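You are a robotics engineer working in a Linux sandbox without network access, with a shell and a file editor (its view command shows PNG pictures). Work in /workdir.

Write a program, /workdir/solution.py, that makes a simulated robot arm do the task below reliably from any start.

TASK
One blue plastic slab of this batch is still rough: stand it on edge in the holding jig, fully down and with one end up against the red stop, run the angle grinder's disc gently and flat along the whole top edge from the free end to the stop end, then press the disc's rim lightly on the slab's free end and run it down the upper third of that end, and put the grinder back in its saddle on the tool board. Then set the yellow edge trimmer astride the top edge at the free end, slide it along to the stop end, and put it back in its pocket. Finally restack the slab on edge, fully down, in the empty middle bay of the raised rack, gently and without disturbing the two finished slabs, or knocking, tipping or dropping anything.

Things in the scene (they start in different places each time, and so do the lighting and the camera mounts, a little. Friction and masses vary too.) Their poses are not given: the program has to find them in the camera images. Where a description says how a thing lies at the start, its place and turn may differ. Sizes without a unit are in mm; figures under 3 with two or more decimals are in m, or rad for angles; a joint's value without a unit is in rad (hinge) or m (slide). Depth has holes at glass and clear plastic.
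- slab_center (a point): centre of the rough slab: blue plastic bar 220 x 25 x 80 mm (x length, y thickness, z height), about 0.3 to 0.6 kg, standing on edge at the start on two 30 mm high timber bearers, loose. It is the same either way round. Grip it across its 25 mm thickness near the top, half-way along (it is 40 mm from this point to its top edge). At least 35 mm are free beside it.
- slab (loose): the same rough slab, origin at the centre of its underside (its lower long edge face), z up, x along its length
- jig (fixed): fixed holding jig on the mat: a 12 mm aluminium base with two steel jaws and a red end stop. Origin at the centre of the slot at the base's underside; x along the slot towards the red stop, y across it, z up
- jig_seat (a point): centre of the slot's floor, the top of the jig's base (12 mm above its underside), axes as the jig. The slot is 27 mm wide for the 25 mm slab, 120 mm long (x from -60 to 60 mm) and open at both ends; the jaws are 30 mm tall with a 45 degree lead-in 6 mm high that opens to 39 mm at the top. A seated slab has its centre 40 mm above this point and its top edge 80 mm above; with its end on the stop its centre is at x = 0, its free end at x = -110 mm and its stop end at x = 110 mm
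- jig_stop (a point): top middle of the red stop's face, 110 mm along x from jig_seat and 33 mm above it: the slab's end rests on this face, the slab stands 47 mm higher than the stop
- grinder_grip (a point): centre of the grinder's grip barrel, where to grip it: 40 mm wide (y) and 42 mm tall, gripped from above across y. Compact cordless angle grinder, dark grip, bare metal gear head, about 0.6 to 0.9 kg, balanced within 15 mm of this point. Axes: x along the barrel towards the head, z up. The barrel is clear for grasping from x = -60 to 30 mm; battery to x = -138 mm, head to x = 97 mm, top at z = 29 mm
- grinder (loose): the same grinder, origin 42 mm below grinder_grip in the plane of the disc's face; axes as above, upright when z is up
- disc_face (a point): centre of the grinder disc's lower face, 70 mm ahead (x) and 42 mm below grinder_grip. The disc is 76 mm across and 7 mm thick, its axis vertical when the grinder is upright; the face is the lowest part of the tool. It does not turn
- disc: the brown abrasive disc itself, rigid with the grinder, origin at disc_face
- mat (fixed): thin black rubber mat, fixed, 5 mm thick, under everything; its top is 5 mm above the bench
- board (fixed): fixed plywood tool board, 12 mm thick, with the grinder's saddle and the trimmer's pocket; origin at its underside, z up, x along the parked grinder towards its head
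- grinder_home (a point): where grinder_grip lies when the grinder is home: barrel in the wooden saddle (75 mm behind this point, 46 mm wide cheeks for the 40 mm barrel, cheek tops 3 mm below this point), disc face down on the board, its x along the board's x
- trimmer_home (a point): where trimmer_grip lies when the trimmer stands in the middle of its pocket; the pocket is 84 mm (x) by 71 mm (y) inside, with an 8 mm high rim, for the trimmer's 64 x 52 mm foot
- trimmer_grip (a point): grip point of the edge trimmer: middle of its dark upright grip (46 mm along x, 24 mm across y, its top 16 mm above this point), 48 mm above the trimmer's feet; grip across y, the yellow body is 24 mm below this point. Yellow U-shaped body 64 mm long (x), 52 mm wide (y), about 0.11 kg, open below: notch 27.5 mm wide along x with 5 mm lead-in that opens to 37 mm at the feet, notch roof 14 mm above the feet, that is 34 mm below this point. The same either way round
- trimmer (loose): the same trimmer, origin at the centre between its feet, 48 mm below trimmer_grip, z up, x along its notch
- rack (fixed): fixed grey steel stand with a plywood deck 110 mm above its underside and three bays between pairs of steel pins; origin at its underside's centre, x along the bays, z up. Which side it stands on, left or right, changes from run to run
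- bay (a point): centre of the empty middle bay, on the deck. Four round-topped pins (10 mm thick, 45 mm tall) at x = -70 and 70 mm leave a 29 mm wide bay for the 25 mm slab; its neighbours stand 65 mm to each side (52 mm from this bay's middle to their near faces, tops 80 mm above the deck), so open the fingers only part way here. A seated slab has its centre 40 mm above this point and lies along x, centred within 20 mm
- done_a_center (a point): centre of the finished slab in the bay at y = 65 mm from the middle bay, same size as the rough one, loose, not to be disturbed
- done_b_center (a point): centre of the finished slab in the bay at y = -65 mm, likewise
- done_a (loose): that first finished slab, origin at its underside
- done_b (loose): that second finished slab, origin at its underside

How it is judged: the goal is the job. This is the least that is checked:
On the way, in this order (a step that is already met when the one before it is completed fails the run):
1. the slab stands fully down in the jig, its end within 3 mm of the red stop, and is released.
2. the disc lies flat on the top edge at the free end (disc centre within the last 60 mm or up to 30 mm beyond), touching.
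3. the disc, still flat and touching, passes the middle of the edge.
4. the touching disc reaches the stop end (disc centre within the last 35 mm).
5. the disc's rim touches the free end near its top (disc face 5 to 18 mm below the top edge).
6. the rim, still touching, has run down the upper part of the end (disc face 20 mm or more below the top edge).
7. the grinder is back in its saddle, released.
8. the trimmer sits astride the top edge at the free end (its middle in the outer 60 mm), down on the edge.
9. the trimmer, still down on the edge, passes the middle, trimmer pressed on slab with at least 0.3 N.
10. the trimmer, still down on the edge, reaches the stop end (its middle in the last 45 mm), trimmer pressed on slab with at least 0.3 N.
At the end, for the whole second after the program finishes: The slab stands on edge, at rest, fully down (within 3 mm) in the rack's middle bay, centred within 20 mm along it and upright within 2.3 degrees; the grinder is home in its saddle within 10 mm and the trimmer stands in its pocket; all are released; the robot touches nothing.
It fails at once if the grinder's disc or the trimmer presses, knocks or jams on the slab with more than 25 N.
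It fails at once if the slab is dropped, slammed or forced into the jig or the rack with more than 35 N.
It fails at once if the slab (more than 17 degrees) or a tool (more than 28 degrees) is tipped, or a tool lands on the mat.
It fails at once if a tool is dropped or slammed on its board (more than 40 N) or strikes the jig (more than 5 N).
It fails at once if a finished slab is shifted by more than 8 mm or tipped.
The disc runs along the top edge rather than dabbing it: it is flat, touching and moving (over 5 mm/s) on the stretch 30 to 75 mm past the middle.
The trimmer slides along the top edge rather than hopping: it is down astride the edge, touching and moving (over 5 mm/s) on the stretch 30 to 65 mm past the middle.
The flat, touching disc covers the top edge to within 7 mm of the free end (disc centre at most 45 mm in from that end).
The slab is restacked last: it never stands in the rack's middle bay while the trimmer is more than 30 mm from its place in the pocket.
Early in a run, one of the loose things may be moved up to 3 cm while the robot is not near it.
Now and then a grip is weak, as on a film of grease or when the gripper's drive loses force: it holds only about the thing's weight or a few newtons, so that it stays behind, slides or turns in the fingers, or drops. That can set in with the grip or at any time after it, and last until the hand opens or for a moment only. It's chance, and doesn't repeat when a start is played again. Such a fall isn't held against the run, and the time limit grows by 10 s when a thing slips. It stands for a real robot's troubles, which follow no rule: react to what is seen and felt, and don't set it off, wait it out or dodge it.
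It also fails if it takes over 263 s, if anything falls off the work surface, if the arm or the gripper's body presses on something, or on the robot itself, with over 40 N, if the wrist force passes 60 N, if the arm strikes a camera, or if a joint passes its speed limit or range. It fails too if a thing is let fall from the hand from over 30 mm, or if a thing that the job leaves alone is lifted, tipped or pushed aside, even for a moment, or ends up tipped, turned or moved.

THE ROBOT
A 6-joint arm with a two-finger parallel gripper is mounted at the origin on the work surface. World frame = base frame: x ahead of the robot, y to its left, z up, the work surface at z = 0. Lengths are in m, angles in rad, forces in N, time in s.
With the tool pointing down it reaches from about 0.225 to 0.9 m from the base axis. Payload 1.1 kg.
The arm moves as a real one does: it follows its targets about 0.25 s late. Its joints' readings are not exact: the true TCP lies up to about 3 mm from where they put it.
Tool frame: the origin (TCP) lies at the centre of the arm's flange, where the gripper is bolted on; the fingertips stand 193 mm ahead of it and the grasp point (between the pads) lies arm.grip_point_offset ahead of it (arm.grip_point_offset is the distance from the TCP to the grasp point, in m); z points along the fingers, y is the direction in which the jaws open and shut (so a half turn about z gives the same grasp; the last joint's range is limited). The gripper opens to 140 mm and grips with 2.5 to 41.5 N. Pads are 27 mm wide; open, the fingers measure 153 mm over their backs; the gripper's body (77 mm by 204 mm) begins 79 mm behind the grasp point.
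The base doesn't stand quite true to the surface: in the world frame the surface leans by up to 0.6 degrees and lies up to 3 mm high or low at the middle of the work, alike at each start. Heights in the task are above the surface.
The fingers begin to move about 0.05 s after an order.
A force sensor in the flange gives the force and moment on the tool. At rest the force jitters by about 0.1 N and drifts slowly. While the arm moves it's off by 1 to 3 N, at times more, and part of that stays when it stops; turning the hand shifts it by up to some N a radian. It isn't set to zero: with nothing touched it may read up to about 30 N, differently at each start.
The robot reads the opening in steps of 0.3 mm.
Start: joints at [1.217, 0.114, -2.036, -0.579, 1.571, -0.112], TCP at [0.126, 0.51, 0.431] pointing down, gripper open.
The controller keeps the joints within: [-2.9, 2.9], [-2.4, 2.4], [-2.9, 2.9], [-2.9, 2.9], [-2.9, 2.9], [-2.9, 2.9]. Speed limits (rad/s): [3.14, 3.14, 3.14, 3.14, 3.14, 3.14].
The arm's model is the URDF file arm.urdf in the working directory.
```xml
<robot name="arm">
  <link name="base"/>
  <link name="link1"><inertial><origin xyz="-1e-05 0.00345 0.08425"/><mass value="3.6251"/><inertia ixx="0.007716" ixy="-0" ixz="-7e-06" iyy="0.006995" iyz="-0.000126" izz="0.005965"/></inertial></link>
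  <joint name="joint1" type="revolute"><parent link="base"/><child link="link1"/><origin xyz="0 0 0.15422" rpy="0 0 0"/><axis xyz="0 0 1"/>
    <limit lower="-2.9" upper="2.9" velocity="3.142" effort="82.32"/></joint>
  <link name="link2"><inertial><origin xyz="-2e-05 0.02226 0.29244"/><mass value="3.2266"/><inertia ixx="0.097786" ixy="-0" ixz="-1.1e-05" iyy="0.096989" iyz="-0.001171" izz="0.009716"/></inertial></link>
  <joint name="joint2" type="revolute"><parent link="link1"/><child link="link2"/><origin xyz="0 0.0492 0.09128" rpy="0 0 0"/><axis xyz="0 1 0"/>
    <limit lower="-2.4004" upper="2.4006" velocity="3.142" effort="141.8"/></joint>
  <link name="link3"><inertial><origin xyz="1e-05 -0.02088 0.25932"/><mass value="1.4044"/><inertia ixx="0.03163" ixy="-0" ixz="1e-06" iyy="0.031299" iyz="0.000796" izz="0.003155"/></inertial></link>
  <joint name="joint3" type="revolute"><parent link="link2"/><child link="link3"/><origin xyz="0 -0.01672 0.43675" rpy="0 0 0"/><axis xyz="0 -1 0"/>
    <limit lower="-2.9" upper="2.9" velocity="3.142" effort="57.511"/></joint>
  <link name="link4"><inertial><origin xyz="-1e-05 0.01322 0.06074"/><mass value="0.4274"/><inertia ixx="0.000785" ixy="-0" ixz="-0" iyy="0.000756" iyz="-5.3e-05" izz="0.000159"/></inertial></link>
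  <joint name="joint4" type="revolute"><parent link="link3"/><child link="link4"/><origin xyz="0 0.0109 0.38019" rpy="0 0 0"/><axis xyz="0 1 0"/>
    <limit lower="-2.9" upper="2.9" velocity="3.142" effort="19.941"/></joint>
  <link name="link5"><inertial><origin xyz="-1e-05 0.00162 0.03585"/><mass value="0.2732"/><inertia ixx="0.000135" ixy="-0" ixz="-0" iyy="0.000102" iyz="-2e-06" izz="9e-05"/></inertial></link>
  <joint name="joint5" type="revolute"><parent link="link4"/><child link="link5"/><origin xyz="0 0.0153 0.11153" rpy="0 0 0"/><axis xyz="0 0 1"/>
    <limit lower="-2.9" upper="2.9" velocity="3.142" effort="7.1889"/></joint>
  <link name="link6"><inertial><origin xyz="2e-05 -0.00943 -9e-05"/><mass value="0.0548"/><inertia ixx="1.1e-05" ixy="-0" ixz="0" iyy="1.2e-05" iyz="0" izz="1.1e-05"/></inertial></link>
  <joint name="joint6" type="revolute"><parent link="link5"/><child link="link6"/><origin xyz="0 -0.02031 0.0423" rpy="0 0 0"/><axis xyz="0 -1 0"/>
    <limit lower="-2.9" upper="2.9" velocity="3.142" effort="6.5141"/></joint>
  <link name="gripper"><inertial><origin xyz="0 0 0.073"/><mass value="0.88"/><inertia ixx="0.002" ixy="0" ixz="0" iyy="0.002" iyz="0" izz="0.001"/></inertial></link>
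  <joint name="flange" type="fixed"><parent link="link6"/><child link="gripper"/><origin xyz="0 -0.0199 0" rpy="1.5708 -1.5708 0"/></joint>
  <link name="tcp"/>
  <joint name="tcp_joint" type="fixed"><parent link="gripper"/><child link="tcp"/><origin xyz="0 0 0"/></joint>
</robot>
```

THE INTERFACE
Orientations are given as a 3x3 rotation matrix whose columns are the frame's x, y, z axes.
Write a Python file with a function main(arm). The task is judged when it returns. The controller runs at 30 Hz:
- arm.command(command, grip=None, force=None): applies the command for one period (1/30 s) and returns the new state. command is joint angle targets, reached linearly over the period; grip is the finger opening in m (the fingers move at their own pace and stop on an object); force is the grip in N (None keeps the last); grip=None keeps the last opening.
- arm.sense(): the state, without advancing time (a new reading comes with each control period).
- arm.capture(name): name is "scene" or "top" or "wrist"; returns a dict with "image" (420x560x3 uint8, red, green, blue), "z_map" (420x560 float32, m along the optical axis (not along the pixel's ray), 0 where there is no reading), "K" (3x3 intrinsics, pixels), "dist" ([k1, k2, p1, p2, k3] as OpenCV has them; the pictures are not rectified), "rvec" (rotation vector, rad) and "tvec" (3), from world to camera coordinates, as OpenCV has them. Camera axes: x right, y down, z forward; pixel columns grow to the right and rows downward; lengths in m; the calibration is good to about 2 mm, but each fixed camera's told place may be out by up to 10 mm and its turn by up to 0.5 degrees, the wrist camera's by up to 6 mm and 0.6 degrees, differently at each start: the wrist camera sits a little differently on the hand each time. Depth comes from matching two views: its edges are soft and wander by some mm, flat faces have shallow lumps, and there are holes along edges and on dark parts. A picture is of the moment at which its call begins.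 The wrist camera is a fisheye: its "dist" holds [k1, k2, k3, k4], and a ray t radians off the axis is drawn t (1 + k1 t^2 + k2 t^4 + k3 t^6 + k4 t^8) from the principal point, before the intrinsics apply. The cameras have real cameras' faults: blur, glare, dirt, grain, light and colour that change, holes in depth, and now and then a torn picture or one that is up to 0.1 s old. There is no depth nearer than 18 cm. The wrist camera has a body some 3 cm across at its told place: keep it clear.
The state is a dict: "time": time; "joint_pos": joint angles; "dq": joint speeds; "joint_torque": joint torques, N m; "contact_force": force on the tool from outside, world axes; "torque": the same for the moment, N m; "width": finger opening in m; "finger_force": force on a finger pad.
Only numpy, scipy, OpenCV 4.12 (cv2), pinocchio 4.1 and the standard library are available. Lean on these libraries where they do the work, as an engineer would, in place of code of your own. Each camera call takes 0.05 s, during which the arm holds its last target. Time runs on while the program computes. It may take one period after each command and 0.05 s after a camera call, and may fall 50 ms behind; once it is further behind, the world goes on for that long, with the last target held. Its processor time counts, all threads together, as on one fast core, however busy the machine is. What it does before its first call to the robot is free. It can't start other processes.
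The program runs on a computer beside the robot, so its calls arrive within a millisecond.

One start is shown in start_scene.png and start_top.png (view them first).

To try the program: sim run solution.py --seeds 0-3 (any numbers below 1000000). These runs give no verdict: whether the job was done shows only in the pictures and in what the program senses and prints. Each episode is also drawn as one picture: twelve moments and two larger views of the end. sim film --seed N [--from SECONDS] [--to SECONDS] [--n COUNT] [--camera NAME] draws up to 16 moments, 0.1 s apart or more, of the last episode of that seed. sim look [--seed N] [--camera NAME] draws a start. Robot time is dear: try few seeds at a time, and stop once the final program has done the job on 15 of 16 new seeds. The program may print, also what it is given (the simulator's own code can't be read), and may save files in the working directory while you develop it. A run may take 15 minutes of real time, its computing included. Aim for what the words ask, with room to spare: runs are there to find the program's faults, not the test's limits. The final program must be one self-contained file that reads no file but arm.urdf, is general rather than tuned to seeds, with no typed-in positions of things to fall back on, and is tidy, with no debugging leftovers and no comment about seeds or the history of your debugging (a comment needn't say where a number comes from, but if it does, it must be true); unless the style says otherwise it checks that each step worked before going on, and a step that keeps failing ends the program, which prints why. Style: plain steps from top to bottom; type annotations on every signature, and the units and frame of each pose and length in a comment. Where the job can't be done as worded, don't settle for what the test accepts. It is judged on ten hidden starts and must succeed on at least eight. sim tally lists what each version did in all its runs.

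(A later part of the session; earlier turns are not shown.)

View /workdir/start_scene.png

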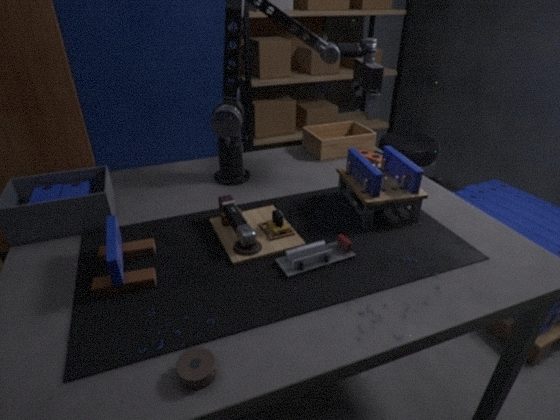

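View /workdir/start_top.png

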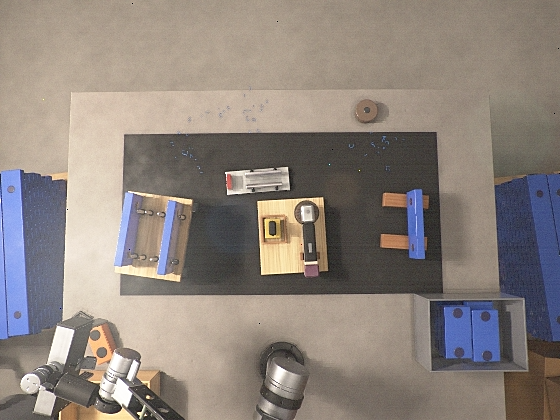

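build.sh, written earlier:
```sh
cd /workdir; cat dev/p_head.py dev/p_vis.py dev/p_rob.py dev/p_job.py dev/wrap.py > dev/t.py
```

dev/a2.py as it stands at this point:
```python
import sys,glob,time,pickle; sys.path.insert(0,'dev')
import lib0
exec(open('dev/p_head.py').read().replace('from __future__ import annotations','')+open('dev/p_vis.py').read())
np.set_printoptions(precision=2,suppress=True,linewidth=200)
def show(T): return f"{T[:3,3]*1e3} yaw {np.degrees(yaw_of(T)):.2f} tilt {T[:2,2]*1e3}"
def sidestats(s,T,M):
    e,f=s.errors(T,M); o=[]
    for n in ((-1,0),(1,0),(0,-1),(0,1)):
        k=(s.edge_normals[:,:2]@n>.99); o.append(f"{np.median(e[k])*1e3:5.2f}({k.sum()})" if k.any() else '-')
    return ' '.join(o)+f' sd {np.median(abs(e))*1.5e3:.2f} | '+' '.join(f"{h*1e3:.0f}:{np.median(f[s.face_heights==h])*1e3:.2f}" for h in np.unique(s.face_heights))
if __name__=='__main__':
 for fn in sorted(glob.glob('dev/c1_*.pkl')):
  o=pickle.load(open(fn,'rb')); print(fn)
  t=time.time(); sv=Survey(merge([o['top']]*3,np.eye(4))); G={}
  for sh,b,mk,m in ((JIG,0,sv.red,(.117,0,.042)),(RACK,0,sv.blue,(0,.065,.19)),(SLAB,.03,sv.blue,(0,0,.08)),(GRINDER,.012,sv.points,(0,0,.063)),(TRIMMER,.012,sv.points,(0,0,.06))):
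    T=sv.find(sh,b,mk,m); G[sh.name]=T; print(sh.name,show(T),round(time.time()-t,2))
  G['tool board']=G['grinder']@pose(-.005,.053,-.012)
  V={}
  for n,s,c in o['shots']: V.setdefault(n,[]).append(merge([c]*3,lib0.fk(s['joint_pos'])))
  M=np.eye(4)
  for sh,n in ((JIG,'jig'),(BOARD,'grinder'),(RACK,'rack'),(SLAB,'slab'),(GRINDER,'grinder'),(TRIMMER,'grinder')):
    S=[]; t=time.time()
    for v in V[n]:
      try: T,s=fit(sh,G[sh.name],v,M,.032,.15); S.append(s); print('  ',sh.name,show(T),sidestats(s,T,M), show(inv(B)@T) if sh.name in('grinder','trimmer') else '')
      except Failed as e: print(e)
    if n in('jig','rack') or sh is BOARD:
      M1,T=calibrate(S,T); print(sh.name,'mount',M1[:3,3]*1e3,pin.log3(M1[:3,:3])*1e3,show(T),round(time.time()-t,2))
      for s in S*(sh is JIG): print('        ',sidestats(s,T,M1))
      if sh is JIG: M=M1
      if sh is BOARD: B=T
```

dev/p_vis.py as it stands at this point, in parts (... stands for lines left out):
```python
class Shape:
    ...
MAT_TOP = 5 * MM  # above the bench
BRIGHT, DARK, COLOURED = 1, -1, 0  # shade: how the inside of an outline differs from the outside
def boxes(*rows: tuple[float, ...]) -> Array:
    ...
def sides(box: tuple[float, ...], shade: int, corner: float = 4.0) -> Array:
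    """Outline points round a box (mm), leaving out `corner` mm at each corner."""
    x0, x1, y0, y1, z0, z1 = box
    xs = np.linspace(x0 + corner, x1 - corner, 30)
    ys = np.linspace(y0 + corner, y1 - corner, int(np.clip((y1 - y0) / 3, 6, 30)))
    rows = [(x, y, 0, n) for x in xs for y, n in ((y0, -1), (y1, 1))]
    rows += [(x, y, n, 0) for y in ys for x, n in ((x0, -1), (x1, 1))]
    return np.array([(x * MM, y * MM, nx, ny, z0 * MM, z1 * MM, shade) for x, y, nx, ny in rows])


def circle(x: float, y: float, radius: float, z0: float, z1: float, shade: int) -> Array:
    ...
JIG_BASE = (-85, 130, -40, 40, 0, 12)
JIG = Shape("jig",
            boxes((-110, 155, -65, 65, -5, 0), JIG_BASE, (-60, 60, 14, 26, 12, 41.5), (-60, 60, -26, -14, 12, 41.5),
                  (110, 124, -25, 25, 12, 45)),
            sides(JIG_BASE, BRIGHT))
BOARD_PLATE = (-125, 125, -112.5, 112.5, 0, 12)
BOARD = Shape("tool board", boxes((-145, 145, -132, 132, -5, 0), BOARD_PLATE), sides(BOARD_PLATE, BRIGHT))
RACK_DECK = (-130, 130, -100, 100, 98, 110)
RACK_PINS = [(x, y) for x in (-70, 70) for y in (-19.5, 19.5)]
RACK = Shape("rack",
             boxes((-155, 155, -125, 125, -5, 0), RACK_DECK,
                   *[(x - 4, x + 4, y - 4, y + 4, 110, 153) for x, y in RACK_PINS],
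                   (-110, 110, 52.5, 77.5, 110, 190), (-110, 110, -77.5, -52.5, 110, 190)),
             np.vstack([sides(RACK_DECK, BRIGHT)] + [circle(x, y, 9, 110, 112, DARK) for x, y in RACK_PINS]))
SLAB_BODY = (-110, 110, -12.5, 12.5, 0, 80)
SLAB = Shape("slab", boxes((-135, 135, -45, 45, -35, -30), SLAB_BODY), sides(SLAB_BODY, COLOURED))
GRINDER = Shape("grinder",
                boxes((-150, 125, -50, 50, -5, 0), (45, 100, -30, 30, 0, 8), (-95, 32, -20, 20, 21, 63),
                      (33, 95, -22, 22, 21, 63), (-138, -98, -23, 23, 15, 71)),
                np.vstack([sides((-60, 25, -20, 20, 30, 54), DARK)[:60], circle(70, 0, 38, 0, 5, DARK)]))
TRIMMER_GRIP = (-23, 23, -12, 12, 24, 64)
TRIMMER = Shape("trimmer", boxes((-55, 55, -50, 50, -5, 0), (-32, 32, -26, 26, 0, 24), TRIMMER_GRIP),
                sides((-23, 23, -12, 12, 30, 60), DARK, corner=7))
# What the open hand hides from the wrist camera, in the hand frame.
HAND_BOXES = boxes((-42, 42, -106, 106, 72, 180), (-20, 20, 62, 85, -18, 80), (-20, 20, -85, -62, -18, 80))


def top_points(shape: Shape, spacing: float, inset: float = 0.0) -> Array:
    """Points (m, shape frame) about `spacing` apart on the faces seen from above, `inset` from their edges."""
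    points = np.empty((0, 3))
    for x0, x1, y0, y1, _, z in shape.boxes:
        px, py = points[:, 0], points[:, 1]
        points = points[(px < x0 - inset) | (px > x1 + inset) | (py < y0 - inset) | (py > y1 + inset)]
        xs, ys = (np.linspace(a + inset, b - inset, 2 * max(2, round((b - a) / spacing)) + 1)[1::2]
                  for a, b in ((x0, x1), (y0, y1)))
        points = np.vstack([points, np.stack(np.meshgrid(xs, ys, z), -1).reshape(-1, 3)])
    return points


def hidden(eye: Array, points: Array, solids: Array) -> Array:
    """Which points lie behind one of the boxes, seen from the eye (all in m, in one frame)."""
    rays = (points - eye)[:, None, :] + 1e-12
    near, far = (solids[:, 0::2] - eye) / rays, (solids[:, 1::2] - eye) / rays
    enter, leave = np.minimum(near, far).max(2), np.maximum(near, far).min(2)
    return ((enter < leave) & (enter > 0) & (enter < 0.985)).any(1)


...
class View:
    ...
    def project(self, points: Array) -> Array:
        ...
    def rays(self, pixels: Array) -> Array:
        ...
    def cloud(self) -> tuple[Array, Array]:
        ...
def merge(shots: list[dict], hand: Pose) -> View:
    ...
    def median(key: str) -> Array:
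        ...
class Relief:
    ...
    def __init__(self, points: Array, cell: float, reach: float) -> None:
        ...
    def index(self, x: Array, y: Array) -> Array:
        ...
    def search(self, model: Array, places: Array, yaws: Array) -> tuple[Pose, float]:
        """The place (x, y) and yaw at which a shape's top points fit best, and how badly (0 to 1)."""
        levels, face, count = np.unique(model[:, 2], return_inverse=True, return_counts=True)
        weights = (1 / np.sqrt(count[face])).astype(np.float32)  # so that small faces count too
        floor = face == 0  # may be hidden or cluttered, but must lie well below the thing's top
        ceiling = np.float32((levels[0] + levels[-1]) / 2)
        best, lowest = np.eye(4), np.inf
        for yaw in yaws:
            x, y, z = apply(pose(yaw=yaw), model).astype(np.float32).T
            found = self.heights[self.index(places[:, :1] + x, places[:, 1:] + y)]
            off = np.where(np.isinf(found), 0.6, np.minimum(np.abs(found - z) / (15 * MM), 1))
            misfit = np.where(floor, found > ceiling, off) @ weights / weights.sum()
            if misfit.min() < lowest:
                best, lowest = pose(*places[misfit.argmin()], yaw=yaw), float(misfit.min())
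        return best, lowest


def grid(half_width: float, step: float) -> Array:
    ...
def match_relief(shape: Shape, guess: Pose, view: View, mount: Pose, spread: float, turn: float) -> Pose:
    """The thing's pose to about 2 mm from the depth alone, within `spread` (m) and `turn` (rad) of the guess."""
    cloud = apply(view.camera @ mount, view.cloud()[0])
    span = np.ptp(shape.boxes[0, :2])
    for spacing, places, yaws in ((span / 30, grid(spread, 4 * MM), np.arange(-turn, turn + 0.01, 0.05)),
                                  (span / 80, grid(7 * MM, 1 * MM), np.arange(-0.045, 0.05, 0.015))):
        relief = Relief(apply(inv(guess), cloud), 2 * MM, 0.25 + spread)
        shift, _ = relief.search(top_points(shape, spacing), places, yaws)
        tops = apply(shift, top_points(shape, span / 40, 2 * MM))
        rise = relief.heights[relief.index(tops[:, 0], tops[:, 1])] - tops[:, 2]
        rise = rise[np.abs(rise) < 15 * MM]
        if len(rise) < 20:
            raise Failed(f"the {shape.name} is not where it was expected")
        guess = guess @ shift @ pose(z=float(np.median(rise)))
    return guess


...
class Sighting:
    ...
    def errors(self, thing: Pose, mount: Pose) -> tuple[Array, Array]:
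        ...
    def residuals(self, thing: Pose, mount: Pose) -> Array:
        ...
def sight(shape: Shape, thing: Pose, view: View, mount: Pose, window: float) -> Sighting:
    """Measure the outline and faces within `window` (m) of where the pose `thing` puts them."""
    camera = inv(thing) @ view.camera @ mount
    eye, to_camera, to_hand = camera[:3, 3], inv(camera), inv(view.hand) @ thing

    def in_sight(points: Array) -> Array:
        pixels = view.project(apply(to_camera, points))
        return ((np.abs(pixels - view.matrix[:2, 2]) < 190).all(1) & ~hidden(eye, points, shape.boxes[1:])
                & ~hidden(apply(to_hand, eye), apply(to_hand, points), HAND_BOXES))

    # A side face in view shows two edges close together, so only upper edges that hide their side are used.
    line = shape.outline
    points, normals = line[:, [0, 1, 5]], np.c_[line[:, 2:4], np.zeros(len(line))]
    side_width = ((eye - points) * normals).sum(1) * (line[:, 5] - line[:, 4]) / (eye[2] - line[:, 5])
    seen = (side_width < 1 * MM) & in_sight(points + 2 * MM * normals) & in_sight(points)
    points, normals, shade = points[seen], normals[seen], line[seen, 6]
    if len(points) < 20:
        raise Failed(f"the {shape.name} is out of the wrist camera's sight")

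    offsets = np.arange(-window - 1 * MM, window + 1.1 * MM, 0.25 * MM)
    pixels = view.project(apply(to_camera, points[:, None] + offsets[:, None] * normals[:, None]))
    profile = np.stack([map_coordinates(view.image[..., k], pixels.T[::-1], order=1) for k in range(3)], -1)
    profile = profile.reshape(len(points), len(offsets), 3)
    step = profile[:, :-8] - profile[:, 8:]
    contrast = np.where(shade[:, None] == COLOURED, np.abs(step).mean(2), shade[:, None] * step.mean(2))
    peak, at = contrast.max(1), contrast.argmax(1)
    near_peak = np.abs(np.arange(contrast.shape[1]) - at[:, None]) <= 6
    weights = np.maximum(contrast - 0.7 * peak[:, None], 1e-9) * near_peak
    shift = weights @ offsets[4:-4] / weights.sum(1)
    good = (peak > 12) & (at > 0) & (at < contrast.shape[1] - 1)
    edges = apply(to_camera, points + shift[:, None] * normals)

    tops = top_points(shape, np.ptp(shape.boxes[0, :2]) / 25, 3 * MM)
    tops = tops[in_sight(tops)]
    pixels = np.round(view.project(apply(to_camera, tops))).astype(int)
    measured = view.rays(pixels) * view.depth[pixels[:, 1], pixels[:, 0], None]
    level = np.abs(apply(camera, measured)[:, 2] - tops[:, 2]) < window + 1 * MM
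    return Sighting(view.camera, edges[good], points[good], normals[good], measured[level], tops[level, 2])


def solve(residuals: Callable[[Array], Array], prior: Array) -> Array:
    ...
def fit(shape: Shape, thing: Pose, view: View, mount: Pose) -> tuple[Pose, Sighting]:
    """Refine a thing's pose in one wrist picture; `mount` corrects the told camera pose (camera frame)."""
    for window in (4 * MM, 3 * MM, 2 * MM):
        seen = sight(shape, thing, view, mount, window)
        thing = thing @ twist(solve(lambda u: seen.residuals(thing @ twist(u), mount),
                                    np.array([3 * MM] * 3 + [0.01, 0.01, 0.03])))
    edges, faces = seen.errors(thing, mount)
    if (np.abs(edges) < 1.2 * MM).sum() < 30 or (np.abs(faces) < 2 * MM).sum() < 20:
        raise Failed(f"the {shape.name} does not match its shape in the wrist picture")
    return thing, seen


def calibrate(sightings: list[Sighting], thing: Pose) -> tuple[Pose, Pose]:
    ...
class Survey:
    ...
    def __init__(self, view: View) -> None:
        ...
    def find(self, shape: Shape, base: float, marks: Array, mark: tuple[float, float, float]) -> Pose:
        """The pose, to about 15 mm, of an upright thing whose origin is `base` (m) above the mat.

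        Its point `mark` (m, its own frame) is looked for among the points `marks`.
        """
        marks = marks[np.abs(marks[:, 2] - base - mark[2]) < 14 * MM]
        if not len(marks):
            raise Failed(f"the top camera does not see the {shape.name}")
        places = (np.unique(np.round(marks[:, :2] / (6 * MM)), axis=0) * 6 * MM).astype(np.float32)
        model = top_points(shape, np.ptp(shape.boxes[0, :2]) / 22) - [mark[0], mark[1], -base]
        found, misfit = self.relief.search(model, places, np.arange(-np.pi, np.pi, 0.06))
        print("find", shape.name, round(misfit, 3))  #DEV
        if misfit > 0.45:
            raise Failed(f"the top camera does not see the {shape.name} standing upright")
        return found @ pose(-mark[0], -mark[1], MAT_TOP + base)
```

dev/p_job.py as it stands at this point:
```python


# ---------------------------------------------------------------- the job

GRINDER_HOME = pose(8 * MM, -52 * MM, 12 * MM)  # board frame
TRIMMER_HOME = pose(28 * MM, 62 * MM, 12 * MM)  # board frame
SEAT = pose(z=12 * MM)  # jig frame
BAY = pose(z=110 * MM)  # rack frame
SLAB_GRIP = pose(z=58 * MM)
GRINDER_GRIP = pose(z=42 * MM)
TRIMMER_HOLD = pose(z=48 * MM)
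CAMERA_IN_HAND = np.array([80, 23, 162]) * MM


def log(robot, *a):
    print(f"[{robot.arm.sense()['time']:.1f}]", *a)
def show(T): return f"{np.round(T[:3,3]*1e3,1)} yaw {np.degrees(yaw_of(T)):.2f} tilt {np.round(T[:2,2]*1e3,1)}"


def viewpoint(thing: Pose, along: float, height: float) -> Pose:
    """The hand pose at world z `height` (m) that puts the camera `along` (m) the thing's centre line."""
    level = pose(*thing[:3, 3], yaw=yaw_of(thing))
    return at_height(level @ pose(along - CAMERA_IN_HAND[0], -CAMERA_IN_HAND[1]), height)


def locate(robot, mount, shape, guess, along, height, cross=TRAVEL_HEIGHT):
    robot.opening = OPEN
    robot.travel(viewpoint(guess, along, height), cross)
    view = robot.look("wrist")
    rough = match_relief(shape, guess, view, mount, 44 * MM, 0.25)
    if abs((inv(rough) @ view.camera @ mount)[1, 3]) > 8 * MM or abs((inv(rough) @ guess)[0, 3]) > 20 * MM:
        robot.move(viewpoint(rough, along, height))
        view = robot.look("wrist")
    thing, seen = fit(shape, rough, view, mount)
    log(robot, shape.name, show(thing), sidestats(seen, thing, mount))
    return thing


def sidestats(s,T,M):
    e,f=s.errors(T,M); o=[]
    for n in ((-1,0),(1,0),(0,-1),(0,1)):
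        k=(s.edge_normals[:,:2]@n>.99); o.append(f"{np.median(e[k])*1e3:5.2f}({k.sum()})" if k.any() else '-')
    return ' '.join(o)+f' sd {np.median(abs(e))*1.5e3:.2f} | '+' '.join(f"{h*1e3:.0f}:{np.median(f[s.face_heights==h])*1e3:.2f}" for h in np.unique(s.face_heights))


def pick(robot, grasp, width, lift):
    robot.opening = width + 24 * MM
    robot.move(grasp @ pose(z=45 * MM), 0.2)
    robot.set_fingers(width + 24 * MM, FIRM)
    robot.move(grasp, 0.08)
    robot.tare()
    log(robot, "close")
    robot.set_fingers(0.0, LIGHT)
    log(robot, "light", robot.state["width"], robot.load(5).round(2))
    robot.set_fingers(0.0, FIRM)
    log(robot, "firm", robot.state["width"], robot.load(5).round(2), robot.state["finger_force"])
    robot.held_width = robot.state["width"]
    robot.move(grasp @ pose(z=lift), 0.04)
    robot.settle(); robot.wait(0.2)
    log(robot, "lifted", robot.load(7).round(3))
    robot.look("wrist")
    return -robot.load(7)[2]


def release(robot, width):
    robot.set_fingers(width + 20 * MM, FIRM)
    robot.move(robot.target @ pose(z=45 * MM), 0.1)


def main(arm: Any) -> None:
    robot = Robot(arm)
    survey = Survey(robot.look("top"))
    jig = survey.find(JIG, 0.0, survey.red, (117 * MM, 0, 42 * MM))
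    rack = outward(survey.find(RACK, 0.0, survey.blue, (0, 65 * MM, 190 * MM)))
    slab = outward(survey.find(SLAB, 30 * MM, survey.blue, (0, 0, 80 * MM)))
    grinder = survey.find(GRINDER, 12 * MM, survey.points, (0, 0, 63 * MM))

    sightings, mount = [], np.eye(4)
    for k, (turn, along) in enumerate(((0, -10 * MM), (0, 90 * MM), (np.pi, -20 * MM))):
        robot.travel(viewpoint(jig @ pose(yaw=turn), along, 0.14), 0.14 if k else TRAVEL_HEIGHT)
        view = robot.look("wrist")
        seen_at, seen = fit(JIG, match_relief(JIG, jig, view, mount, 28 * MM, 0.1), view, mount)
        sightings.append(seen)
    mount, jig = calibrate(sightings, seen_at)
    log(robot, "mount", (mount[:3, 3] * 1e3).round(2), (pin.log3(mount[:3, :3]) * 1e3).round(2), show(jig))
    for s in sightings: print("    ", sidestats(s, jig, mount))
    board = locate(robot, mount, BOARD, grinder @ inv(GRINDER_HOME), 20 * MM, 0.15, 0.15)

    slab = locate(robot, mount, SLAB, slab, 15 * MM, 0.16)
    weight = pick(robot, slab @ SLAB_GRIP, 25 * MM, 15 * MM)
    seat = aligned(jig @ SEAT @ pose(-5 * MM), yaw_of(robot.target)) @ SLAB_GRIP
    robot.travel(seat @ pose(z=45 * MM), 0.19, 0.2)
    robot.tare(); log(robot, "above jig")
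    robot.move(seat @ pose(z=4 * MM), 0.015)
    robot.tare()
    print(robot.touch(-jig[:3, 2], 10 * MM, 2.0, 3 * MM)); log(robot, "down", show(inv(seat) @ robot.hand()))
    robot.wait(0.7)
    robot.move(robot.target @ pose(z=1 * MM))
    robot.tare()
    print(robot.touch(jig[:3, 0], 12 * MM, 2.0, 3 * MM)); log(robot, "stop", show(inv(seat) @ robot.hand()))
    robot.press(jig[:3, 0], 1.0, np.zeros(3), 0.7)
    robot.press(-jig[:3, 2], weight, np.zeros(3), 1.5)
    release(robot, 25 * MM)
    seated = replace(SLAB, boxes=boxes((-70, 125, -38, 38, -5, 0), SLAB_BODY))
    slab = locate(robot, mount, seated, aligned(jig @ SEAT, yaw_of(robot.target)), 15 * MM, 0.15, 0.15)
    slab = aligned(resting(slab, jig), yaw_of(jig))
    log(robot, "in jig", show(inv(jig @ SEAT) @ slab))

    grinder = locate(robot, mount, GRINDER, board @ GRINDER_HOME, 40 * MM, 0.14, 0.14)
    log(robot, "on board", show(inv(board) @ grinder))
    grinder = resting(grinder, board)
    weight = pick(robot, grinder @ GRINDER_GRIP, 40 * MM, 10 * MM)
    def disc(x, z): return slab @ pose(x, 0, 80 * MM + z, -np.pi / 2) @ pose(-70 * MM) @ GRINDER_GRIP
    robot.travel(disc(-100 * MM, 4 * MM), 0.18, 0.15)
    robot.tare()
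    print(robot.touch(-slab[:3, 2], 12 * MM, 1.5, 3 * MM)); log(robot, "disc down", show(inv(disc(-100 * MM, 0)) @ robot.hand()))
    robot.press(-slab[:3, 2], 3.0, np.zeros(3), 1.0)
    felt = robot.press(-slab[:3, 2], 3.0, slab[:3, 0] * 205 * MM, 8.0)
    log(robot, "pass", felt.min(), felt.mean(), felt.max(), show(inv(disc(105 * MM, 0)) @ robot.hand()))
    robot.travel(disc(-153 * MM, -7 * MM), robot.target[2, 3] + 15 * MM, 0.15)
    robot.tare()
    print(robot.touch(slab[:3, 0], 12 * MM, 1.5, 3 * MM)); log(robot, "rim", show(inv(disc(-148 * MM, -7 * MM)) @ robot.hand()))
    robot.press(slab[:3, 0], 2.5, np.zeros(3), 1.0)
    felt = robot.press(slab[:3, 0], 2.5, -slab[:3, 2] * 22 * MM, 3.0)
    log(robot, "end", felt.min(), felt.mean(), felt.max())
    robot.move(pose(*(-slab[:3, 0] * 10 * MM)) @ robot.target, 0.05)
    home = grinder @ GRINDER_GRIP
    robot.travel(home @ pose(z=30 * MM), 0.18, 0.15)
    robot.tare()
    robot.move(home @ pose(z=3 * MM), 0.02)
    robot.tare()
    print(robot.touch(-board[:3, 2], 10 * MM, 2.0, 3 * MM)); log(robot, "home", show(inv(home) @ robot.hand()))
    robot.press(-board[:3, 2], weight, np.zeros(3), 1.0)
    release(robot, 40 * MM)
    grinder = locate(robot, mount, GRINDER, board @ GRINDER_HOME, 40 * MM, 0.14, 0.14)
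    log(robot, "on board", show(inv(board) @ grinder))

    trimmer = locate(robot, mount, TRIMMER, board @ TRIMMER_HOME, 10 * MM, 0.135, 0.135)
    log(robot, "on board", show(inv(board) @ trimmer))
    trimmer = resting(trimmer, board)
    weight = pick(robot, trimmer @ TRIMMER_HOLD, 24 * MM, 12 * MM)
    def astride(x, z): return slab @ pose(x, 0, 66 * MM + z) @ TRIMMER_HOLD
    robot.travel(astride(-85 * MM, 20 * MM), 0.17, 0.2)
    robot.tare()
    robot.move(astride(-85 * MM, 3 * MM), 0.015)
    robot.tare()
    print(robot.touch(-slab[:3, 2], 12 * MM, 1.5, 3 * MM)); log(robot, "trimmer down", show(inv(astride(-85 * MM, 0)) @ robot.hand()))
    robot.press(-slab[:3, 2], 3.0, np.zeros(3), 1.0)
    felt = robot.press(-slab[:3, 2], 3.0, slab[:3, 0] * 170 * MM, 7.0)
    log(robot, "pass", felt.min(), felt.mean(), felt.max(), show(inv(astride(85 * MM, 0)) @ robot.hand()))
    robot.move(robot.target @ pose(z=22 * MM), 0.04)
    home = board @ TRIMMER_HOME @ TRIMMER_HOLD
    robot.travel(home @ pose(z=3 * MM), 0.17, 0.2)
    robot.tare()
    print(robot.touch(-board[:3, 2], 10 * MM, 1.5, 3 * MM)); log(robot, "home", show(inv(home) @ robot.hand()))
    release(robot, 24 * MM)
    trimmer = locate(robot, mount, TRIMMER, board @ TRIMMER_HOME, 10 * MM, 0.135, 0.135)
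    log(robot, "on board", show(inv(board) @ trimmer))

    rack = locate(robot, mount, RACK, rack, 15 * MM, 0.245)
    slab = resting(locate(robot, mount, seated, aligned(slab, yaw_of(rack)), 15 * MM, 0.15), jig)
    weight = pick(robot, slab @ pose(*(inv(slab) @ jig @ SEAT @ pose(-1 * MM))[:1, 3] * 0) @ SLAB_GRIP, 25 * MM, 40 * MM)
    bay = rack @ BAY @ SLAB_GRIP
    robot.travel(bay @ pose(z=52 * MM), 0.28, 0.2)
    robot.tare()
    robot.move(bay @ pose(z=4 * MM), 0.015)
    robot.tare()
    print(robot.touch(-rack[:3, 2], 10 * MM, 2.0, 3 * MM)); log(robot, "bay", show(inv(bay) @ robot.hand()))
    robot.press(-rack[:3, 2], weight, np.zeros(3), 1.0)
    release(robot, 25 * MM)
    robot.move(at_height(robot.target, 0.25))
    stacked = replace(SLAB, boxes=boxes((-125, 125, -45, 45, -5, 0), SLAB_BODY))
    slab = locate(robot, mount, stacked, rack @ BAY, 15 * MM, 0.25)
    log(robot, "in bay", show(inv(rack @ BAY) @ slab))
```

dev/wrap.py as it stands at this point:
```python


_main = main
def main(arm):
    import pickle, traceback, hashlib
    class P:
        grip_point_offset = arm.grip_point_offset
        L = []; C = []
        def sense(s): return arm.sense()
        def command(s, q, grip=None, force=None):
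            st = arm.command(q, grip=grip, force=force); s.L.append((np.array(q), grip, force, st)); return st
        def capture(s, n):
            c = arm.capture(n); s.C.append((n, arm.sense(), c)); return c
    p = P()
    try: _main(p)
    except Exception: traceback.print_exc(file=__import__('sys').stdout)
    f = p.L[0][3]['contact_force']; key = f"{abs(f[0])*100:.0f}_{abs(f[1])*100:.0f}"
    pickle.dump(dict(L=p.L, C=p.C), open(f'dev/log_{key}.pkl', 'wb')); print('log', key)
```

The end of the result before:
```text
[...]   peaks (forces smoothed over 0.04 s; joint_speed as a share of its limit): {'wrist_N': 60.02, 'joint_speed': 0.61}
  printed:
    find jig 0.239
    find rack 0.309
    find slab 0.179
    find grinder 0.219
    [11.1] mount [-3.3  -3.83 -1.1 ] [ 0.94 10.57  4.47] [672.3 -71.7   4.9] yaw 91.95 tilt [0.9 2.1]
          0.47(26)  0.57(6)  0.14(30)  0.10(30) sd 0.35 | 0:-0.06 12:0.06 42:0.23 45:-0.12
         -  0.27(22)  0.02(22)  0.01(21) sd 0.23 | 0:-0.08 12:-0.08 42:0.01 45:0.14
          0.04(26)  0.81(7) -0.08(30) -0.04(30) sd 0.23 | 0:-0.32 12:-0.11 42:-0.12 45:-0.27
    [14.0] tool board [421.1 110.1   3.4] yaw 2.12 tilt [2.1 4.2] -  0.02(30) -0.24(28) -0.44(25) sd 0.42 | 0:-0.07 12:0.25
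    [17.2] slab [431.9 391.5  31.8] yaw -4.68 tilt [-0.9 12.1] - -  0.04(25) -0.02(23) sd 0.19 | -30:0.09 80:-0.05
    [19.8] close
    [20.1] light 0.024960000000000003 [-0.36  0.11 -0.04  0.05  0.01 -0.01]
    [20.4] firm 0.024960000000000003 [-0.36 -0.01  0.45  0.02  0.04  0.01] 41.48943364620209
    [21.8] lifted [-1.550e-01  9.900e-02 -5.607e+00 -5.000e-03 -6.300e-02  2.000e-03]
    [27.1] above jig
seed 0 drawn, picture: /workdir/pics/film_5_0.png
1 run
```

```bash
cd /workdir; ls dev/log* ; sim film --seed 0 --from 26 --to 30.4 --n 8
```

View /workdir/pics/film_5_0.png

```text
picture: /workdir/pics/part_0_0.png
ls: cannot access 'dev/log*': No such file or directory
```

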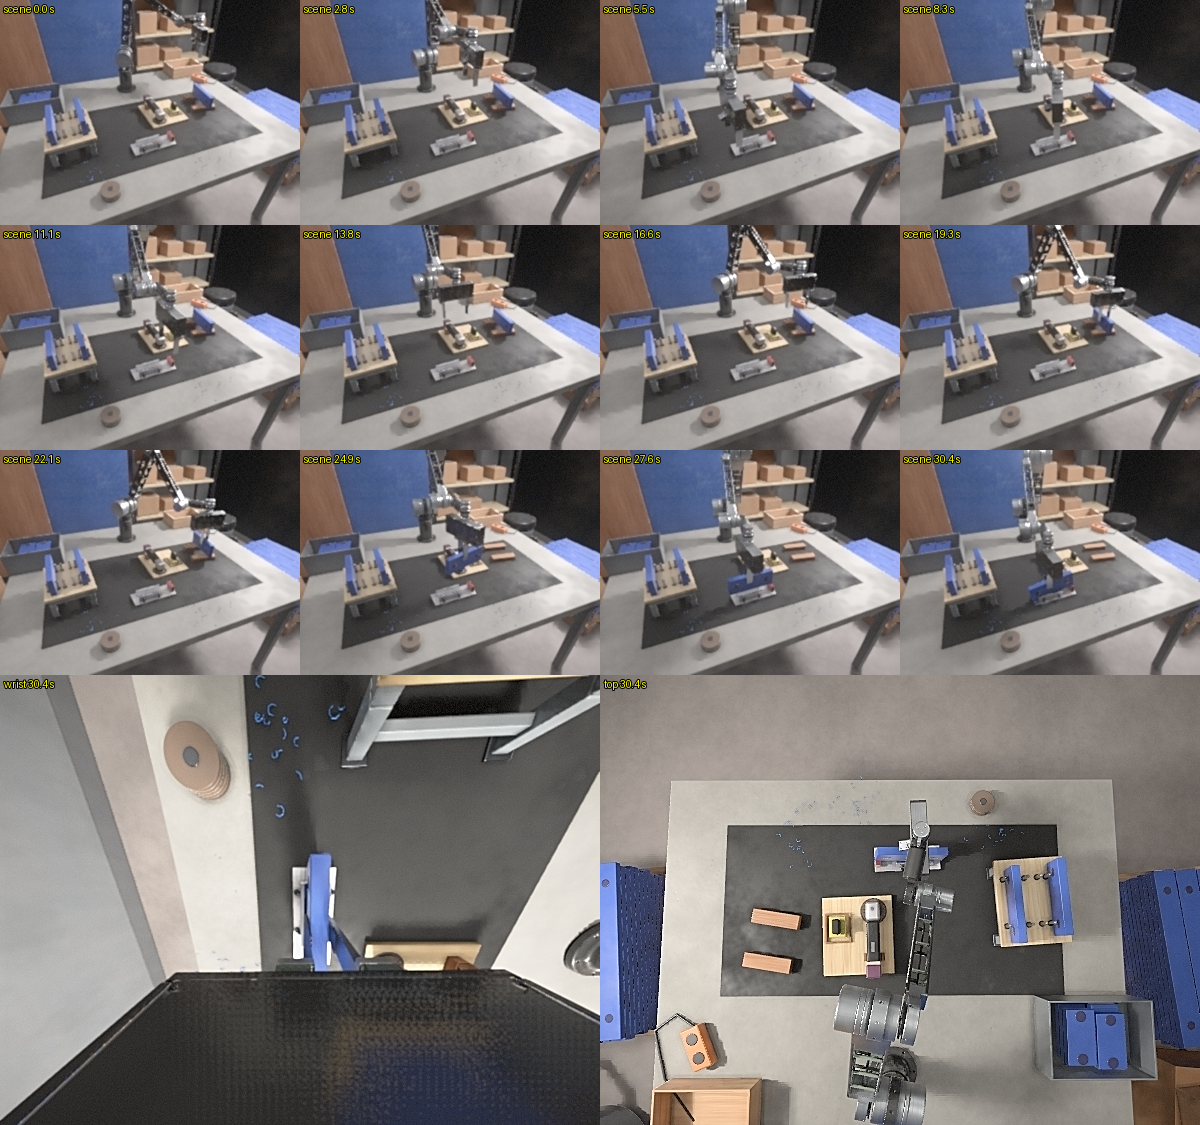

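```bash
cd /workdir; cat > dev/a4.py <<'E'
from a2 import *
o=pickle.load(open('dev/c1_420069.pkl','rb')); V={}
for n,s,c in o['shots']: V.setdefault(n,[]).append(merge([c]*3,lib0.fk(s['joint_pos'])))
M=twist(np.array([-3.3,-3.83,-1.1,.94,10.57,4.47])*1e-3)
G=pose(.42,.392,.032,np.radians(-4.5)); ims=[]
for v in V['slab']:
    r=Relief(apply(inv(G)@v.camera@M,v.cloud()[0]),.002,.3); gx,gy=np.meshgrid(np.arange(-600,600)/4e3,-np.arange(-280,280)/4e3)
    h=r.heights[r.index(gx,gy)]; im=cv2.applyColorMap(np.clip((h+.04)/.14*255,0,255).astype(np.uint8),cv2.COLORMAP_TURBO); im[h<-.5]=0; ims.append(im[120:-120])
    print([ (d,round(r.search(top_points(SLAB,.0034),np.array([[d/1e3,0]],np.float32),[0])[1],3)) for d in range(-16,17,4)])
    for dx in (-.02,0,.02): print(show(match_relief(SLAB,G@pose(dx,.01,0,.1),v,M,.044,.25)))
cv2.imwrite('dev/m.png',np.vstack(ims))
E
OMP_NUM_THREADS=1 python dev/a4.py
```

View /workdir/dev/m.png

```text
[(-16, 0.047), (-12, 0.042), (-8, 0.034), (-4, 0.029), (0, 0.031), (4, 0.038), (8, 0.047), (12, 0.054), (16, 0.06)]
[418.1  391.81  32.83] yaw -4.50 tilt [0. 0.]
[414.94 393.24  32.94] yaw -4.50 tilt [0. 0.]
[414.91 392.04  32.88] yaw -4.50 tilt [0. 0.]
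[(-16, 0.071), (-12, 0.065), (-8, 0.06), (-4, 0.059), (0, 0.056), (4, 0.063), (8, 0.067), (12, 0.071), (16, 0.077)]
[415.   395.24  32.73] yaw -4.50 tilt [0. 0.]
[418.97 394.53  32.71] yaw -4.50 tilt [0. 0.]
[414.8  395.24  32.73] yaw -4.50 tilt [0. 0.]
[(-16, 0.056), (-12, 0.05), (-8, 0.043), (-4, 0.037), (0, 0.035), (4, 0.039), (8, 0.043), (12, 0.051), (16, 0.064)]
[422.12 392.69  32.82] yaw -4.50 tilt [0. 0.]
[418.95 393.73  32.76] yaw -4.50 tilt [0. 0.]
[421.92 392.69  32.83] yaw -4.50 tilt [0. 0.]
[(-16, 0.06), (-12, 0.056), (-8, 0.044), (-4, 0.038), (0, 0.04), (4, 0.048), (8, 0.057), (12, 0.065), (16, 0.073)]
[419.08 391.33  32.88] yaw -4.50 tilt [0. 0.]
[419.21 392.12  32.94] yaw -4.50 tilt [0. 0.]
[418.88 391.33  32.87] yaw -4.50 tilt [0. 0.]
```

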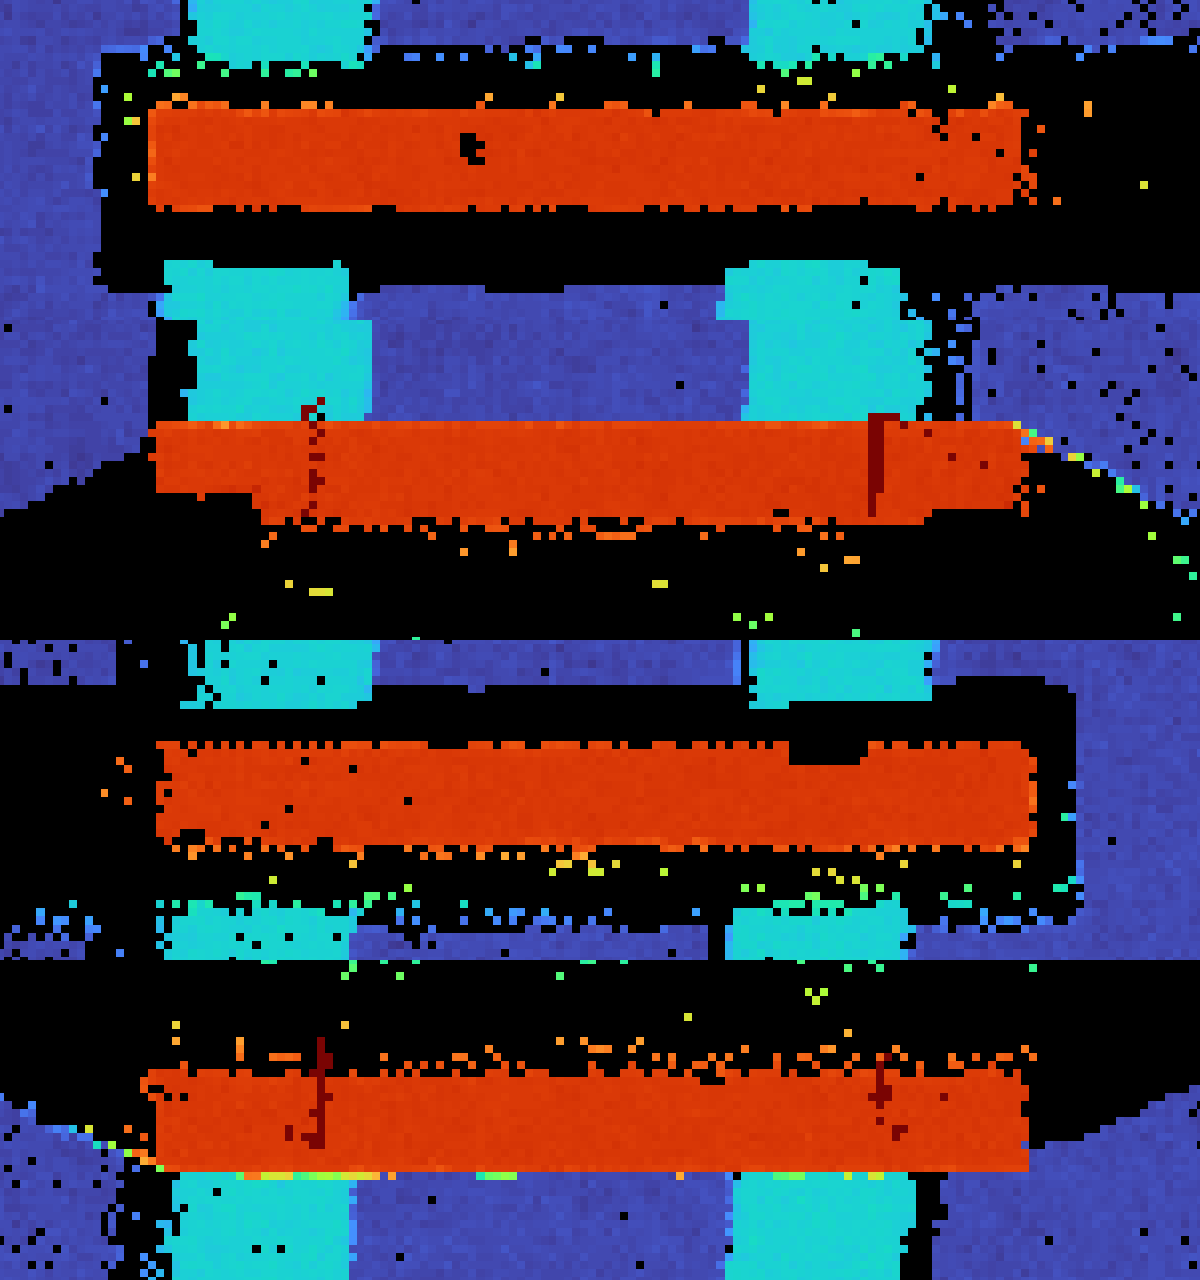

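```bash
cd /workdir; python - <<'E'
s=open('dev/p_vis.py').read()
a=s.index('def top_points'); b=s.index('def hidden')
s=s[:a]+'''def top_points(shape: Shape, count: int, inset: float = 0.0) -> Array:
    """About `count` points (m, shape frame) strewn over the faces seen from above, `inset` (m) from their edges."""
    strewn = (np.arange(1, count + 1)[:, None] * [0.7548776662, 0.5698402910]) % 1  # even, but with no rows
    shares = np.sqrt((shape.boxes[:, 1] - shape.boxes[:, 0]) * (shape.boxes[:, 3] - shape.boxes[:, 2]))
    points = np.empty((0, 3))
    for (x0, x1, y0, y1, _, z), share in zip(shape.boxes, shares / shares.sum()):
        px, py = points[:, 0], points[:, 1]
        points = points[(px < x0 - inset) | (px > x1 + inset) | (py < y0 - inset) | (py > y1 + inset)]
        face = [x0 + inset, y0 + inset] + strewn[:round(count * share)] * (np.array([x1 - x0, y1 - y0]) - 2 * inset)
        points = np.vstack([points, np.c_[face, np.full(len(face), z)]])
    return points


'''+s[b:]
s=s.replace('''        levels, face, count = np.unique(model[:, 2], return_inverse=True, return_counts=True)
        weights = (1 / np.sqrt(count[face])).astype(np.float32)  # so that small faces count too
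        floor = face == 0  # may be hidden or cluttered, but must lie well below the thing's top
        ceiling = np.float32((levels[0] + levels[-1]) / 2)
''','''        floor = model[:, 2] == model[:, 2].min()  # may be hidden or cluttered, but lies well below the top
        ceiling = np.float32((model[:, 2].min() + model[:, 2].max()) / 2)
''').replace("off) @ weights / weights.sum()","off).mean(1)")
s=s.replace('''    span = np.ptp(shape.boxes[0, :2])
    for spacing, places, yaws in ((span / 30, grid(spread, 4 * MM), np.arange(-turn, turn + 0.01, 0.05)),
                                  (span / 80, grid(7 * MM, 1 * MM), np.arange(-0.045, 0.05, 0.015))):
''','''    for count, places, yaws in ((600, grid(spread, 4 * MM), np.arange(-turn, turn + 0.01, 0.05)),
                                (2000, grid(14 * MM, 2 * MM), np.arange(-0.04, 0.05, 0.02)),
                                (5000, grid(4 * MM, 1 * MM), np.arange(-0.02, 0.025, 0.01))):
''').replace("top_points(shape, spacing)","top_points(shape, count)").replace("top_points(shape, span / 40, 2 * MM)","top_points(shape, 600, 2 * MM)")
s=s.replace("top_points(shape, np.ptp(shape.boxes[0, :2]) / 25, 3 * MM)","top_points(shape, 400, 3 * MM)").replace("top_points(shape, np.ptp(shape.boxes[0, :2]) / 22)","top_points(shape, 400)")
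s=s.replace("int(np.clip((y1 - y0) / 3, 6, 30))","int(np.clip((y1 - y0) / 2, 10, 30))")
s=s.replace('''    if (np.abs(edges) < 1.2 * MM).sum() < 30 or (np.abs(faces) < 2 * MM).sum() < 20:
''','''    ends, flanks, _ = (seen.edge_normals[np.abs(edges) < 1.5 * MM] ** 2).sum(0)
    if ends < 4 or flanks < 15 or (np.abs(faces) < 2 * MM).sum() < 20:
''')
open('dev/p_vis.py','w').write(s)
s=open('dev/p_job.py').read()
s=s.replace("slab, 15 * MM, 0.16)","slab, 25 * MM, 0.185)").replace("15 * MM, 0.15, 0.15)","25 * MM, 0.17, 0.17)").replace("yaw_of(rack)), 15 * MM, 0.15)","yaw_of(rack)), 25 * MM, 0.17)").replace("rack, 15 * MM, 0.245)","rack, 25 * MM, 0.27)").replace("BAY, 15 * MM, 0.25)","BAY, 25 * MM, 0.27)")
s=s.replace("    robot.move(seat @ pose(z=4 * MM), 0.015)","    assert not robot.touch(-Z, 41 * MM, 3.0, 12 * MM)").replace("    robot.move(home @ pose(z=3 * MM), 0.02)","    assert not robot.touch(-board[:3, 2], 27 * MM, 3.0, 12 * MM)").replace("    robot.move(astride(-85 * MM, 3 * MM), 0.015)","    assert not robot.touch(-slab[:3, 2], 17 * MM, 3.0, 12 * MM)").replace("    robot.move(bay @ pose(z=4 * MM), 0.015)","    assert not robot.touch(-rack[:3, 2], 48 * MM, 3.0, 12 * MM)")
open('dev/p_job.py','w').write(s)
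E
sed -i 's/except Exception/except BaseException/' dev/wrap.py
sed -i '/^    print(\[ (d/d' dev/a4.py; OMP_NUM_THREADS=1 python dev/a4.py; sh dev/build.sh; sim run dev/t.py --seeds 0
```

```text
[418.18 392.8   32.86] yaw -3.93 tilt [0. 0.]
[416.86 392.09  32.86] yaw -4.50 tilt [0. 0.]
[417.98 392.81  32.86] yaw -3.93 tilt [0. 0.]
[420.2  393.85  32.8 ] yaw -4.50 tilt [0. 0.]
[415.97 394.36  32.82] yaw -4.50 tilt [0. 0.]
[420.   393.85  32.8 ] yaw -4.50 tilt [0. 0.]
[418.25 393.8   32.88] yaw -5.07 tilt [0. 0.]
[417.87 393.27  32.85] yaw -4.50 tilt [0. 0.]
[418.   393.6   32.76] yaw -4.50 tilt [0. 0.]
[416.09 391.56  32.85] yaw -4.50 tilt [0. 0.]
[416.15 391.76  32.89] yaw -4.50 tilt [0. 0.]
[416.89 391.49  32.91] yaw -5.07 tilt [0. 0.]
seed 0: ran (44.99 s, 1.38 s of it while the program computed)
  peaks (forces smoothed over 0.04 s; joint_speed as a share of its limit): {'wrist_N': 6.06, 'joint_speed': 0.61}
  printed:
    find jig 0.27
    find rack 0.316
    find slab 0.137
    find grinder 0.254
    [10.9] mount [-2.97 -3.79 -1.11] [1.13 9.49 4.28] [672.3 -71.7   5. ] yaw 91.95 tilt [1.5 2.9]
          0.46(30)  0.50(7)  0.13(30)  0.08(30) sd 0.39 | 0:0.03 12:-0.11 42:0.16 45:-0.02
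         -  0.23(26)  0.02(22) -0.01(21) sd 0.21 | 0:-0.08 12:0.09 42:-0.05 45:-0.29
          0.03(30)  0.76(7) -0.06(30) -0.06(30) sd 0.23 | 0:-0.46 12:-0.03 42:-0.13 45:-0.09
    [13.4] tool board [421.2 110.2   3.2] yaw 2.09 tilt [2.  3.4] - -0.01(30) -0.24(29) -0.42(24) sd 0.38 | 0:0.16 12:0.52
    [16.5] slab [416.7 392.4  32. ] yaw -4.65 tilt [ 0.5 13.8] -  0.04(12) -0.03(26) -0.06(23) sd 0.20 | -30:-0.16 80:0.02
    [19.1] close
    [19.4] light 0.024960000000000003 [-0.43  0.18  0.07  0.06  0.06  0.01]
    [19.7] firm 0.024960000000000003 [-0.41  0.24  0.26  0.07  0.09  0.  ] 41.459214091300964
    [21.1] lifted [ 1.750e-01  4.100e-01 -5.758e+00  1.100e-02  2.000e-03  2.000e-03]
    [26.4] above jig
    True
    [32.3] down [-0.1  0.4 -0.3] yaw -0.00 tilt [-0.2 -1.2]
    True
    [35.9] stop [-5.8  0.1  0.8] yaw -0.03 tilt [-0.7 -0. ]
    [41.2] slab [672.7 -70.9  16.8] yaw -88.03 tilt [5.4 1.9] -  0.01(12) -0.02(26)  0.03(26) sd 0.25 | 0:0.28 80:-0.05
    [41.2] in jig [ 0.8 -0.4 -0.2] yaw 0.02 tilt [0. 0.]
    Traceback (most recent call last):
      File "/workdir/dev/t.py", line 714, in main
        try: _main(p)
             ~~~~~^^^
      File "/workdir/dev/t.py", line 634, in main
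        grinder = locate(robot, mount, GRINDER, board @ GRINDER_HOME, 40 * MM, 0.14, 0.14)
      File "/workdir/dev/t.py", line 559, in locate
        thing, seen = fit(shape, rough, view, mount)
                      ~~~^^^^^^^^^^^^^^^^^^^^^^^^^^^
      File "/workdir/dev/t.py", line 313, in fit
        seen = sight(shape, thing, view, mount, window)
      File "/workdir/dev/t.py", line 280, in sight
        raise Failed(f"the {shape.name} is out of the wrist camera's sight")
    program.Failed: the grinder is out of the wrist camera's sight
    log 830_1523
seed 0 drawn, picture: /workdir/pics/film_6_0.png
1 run
```

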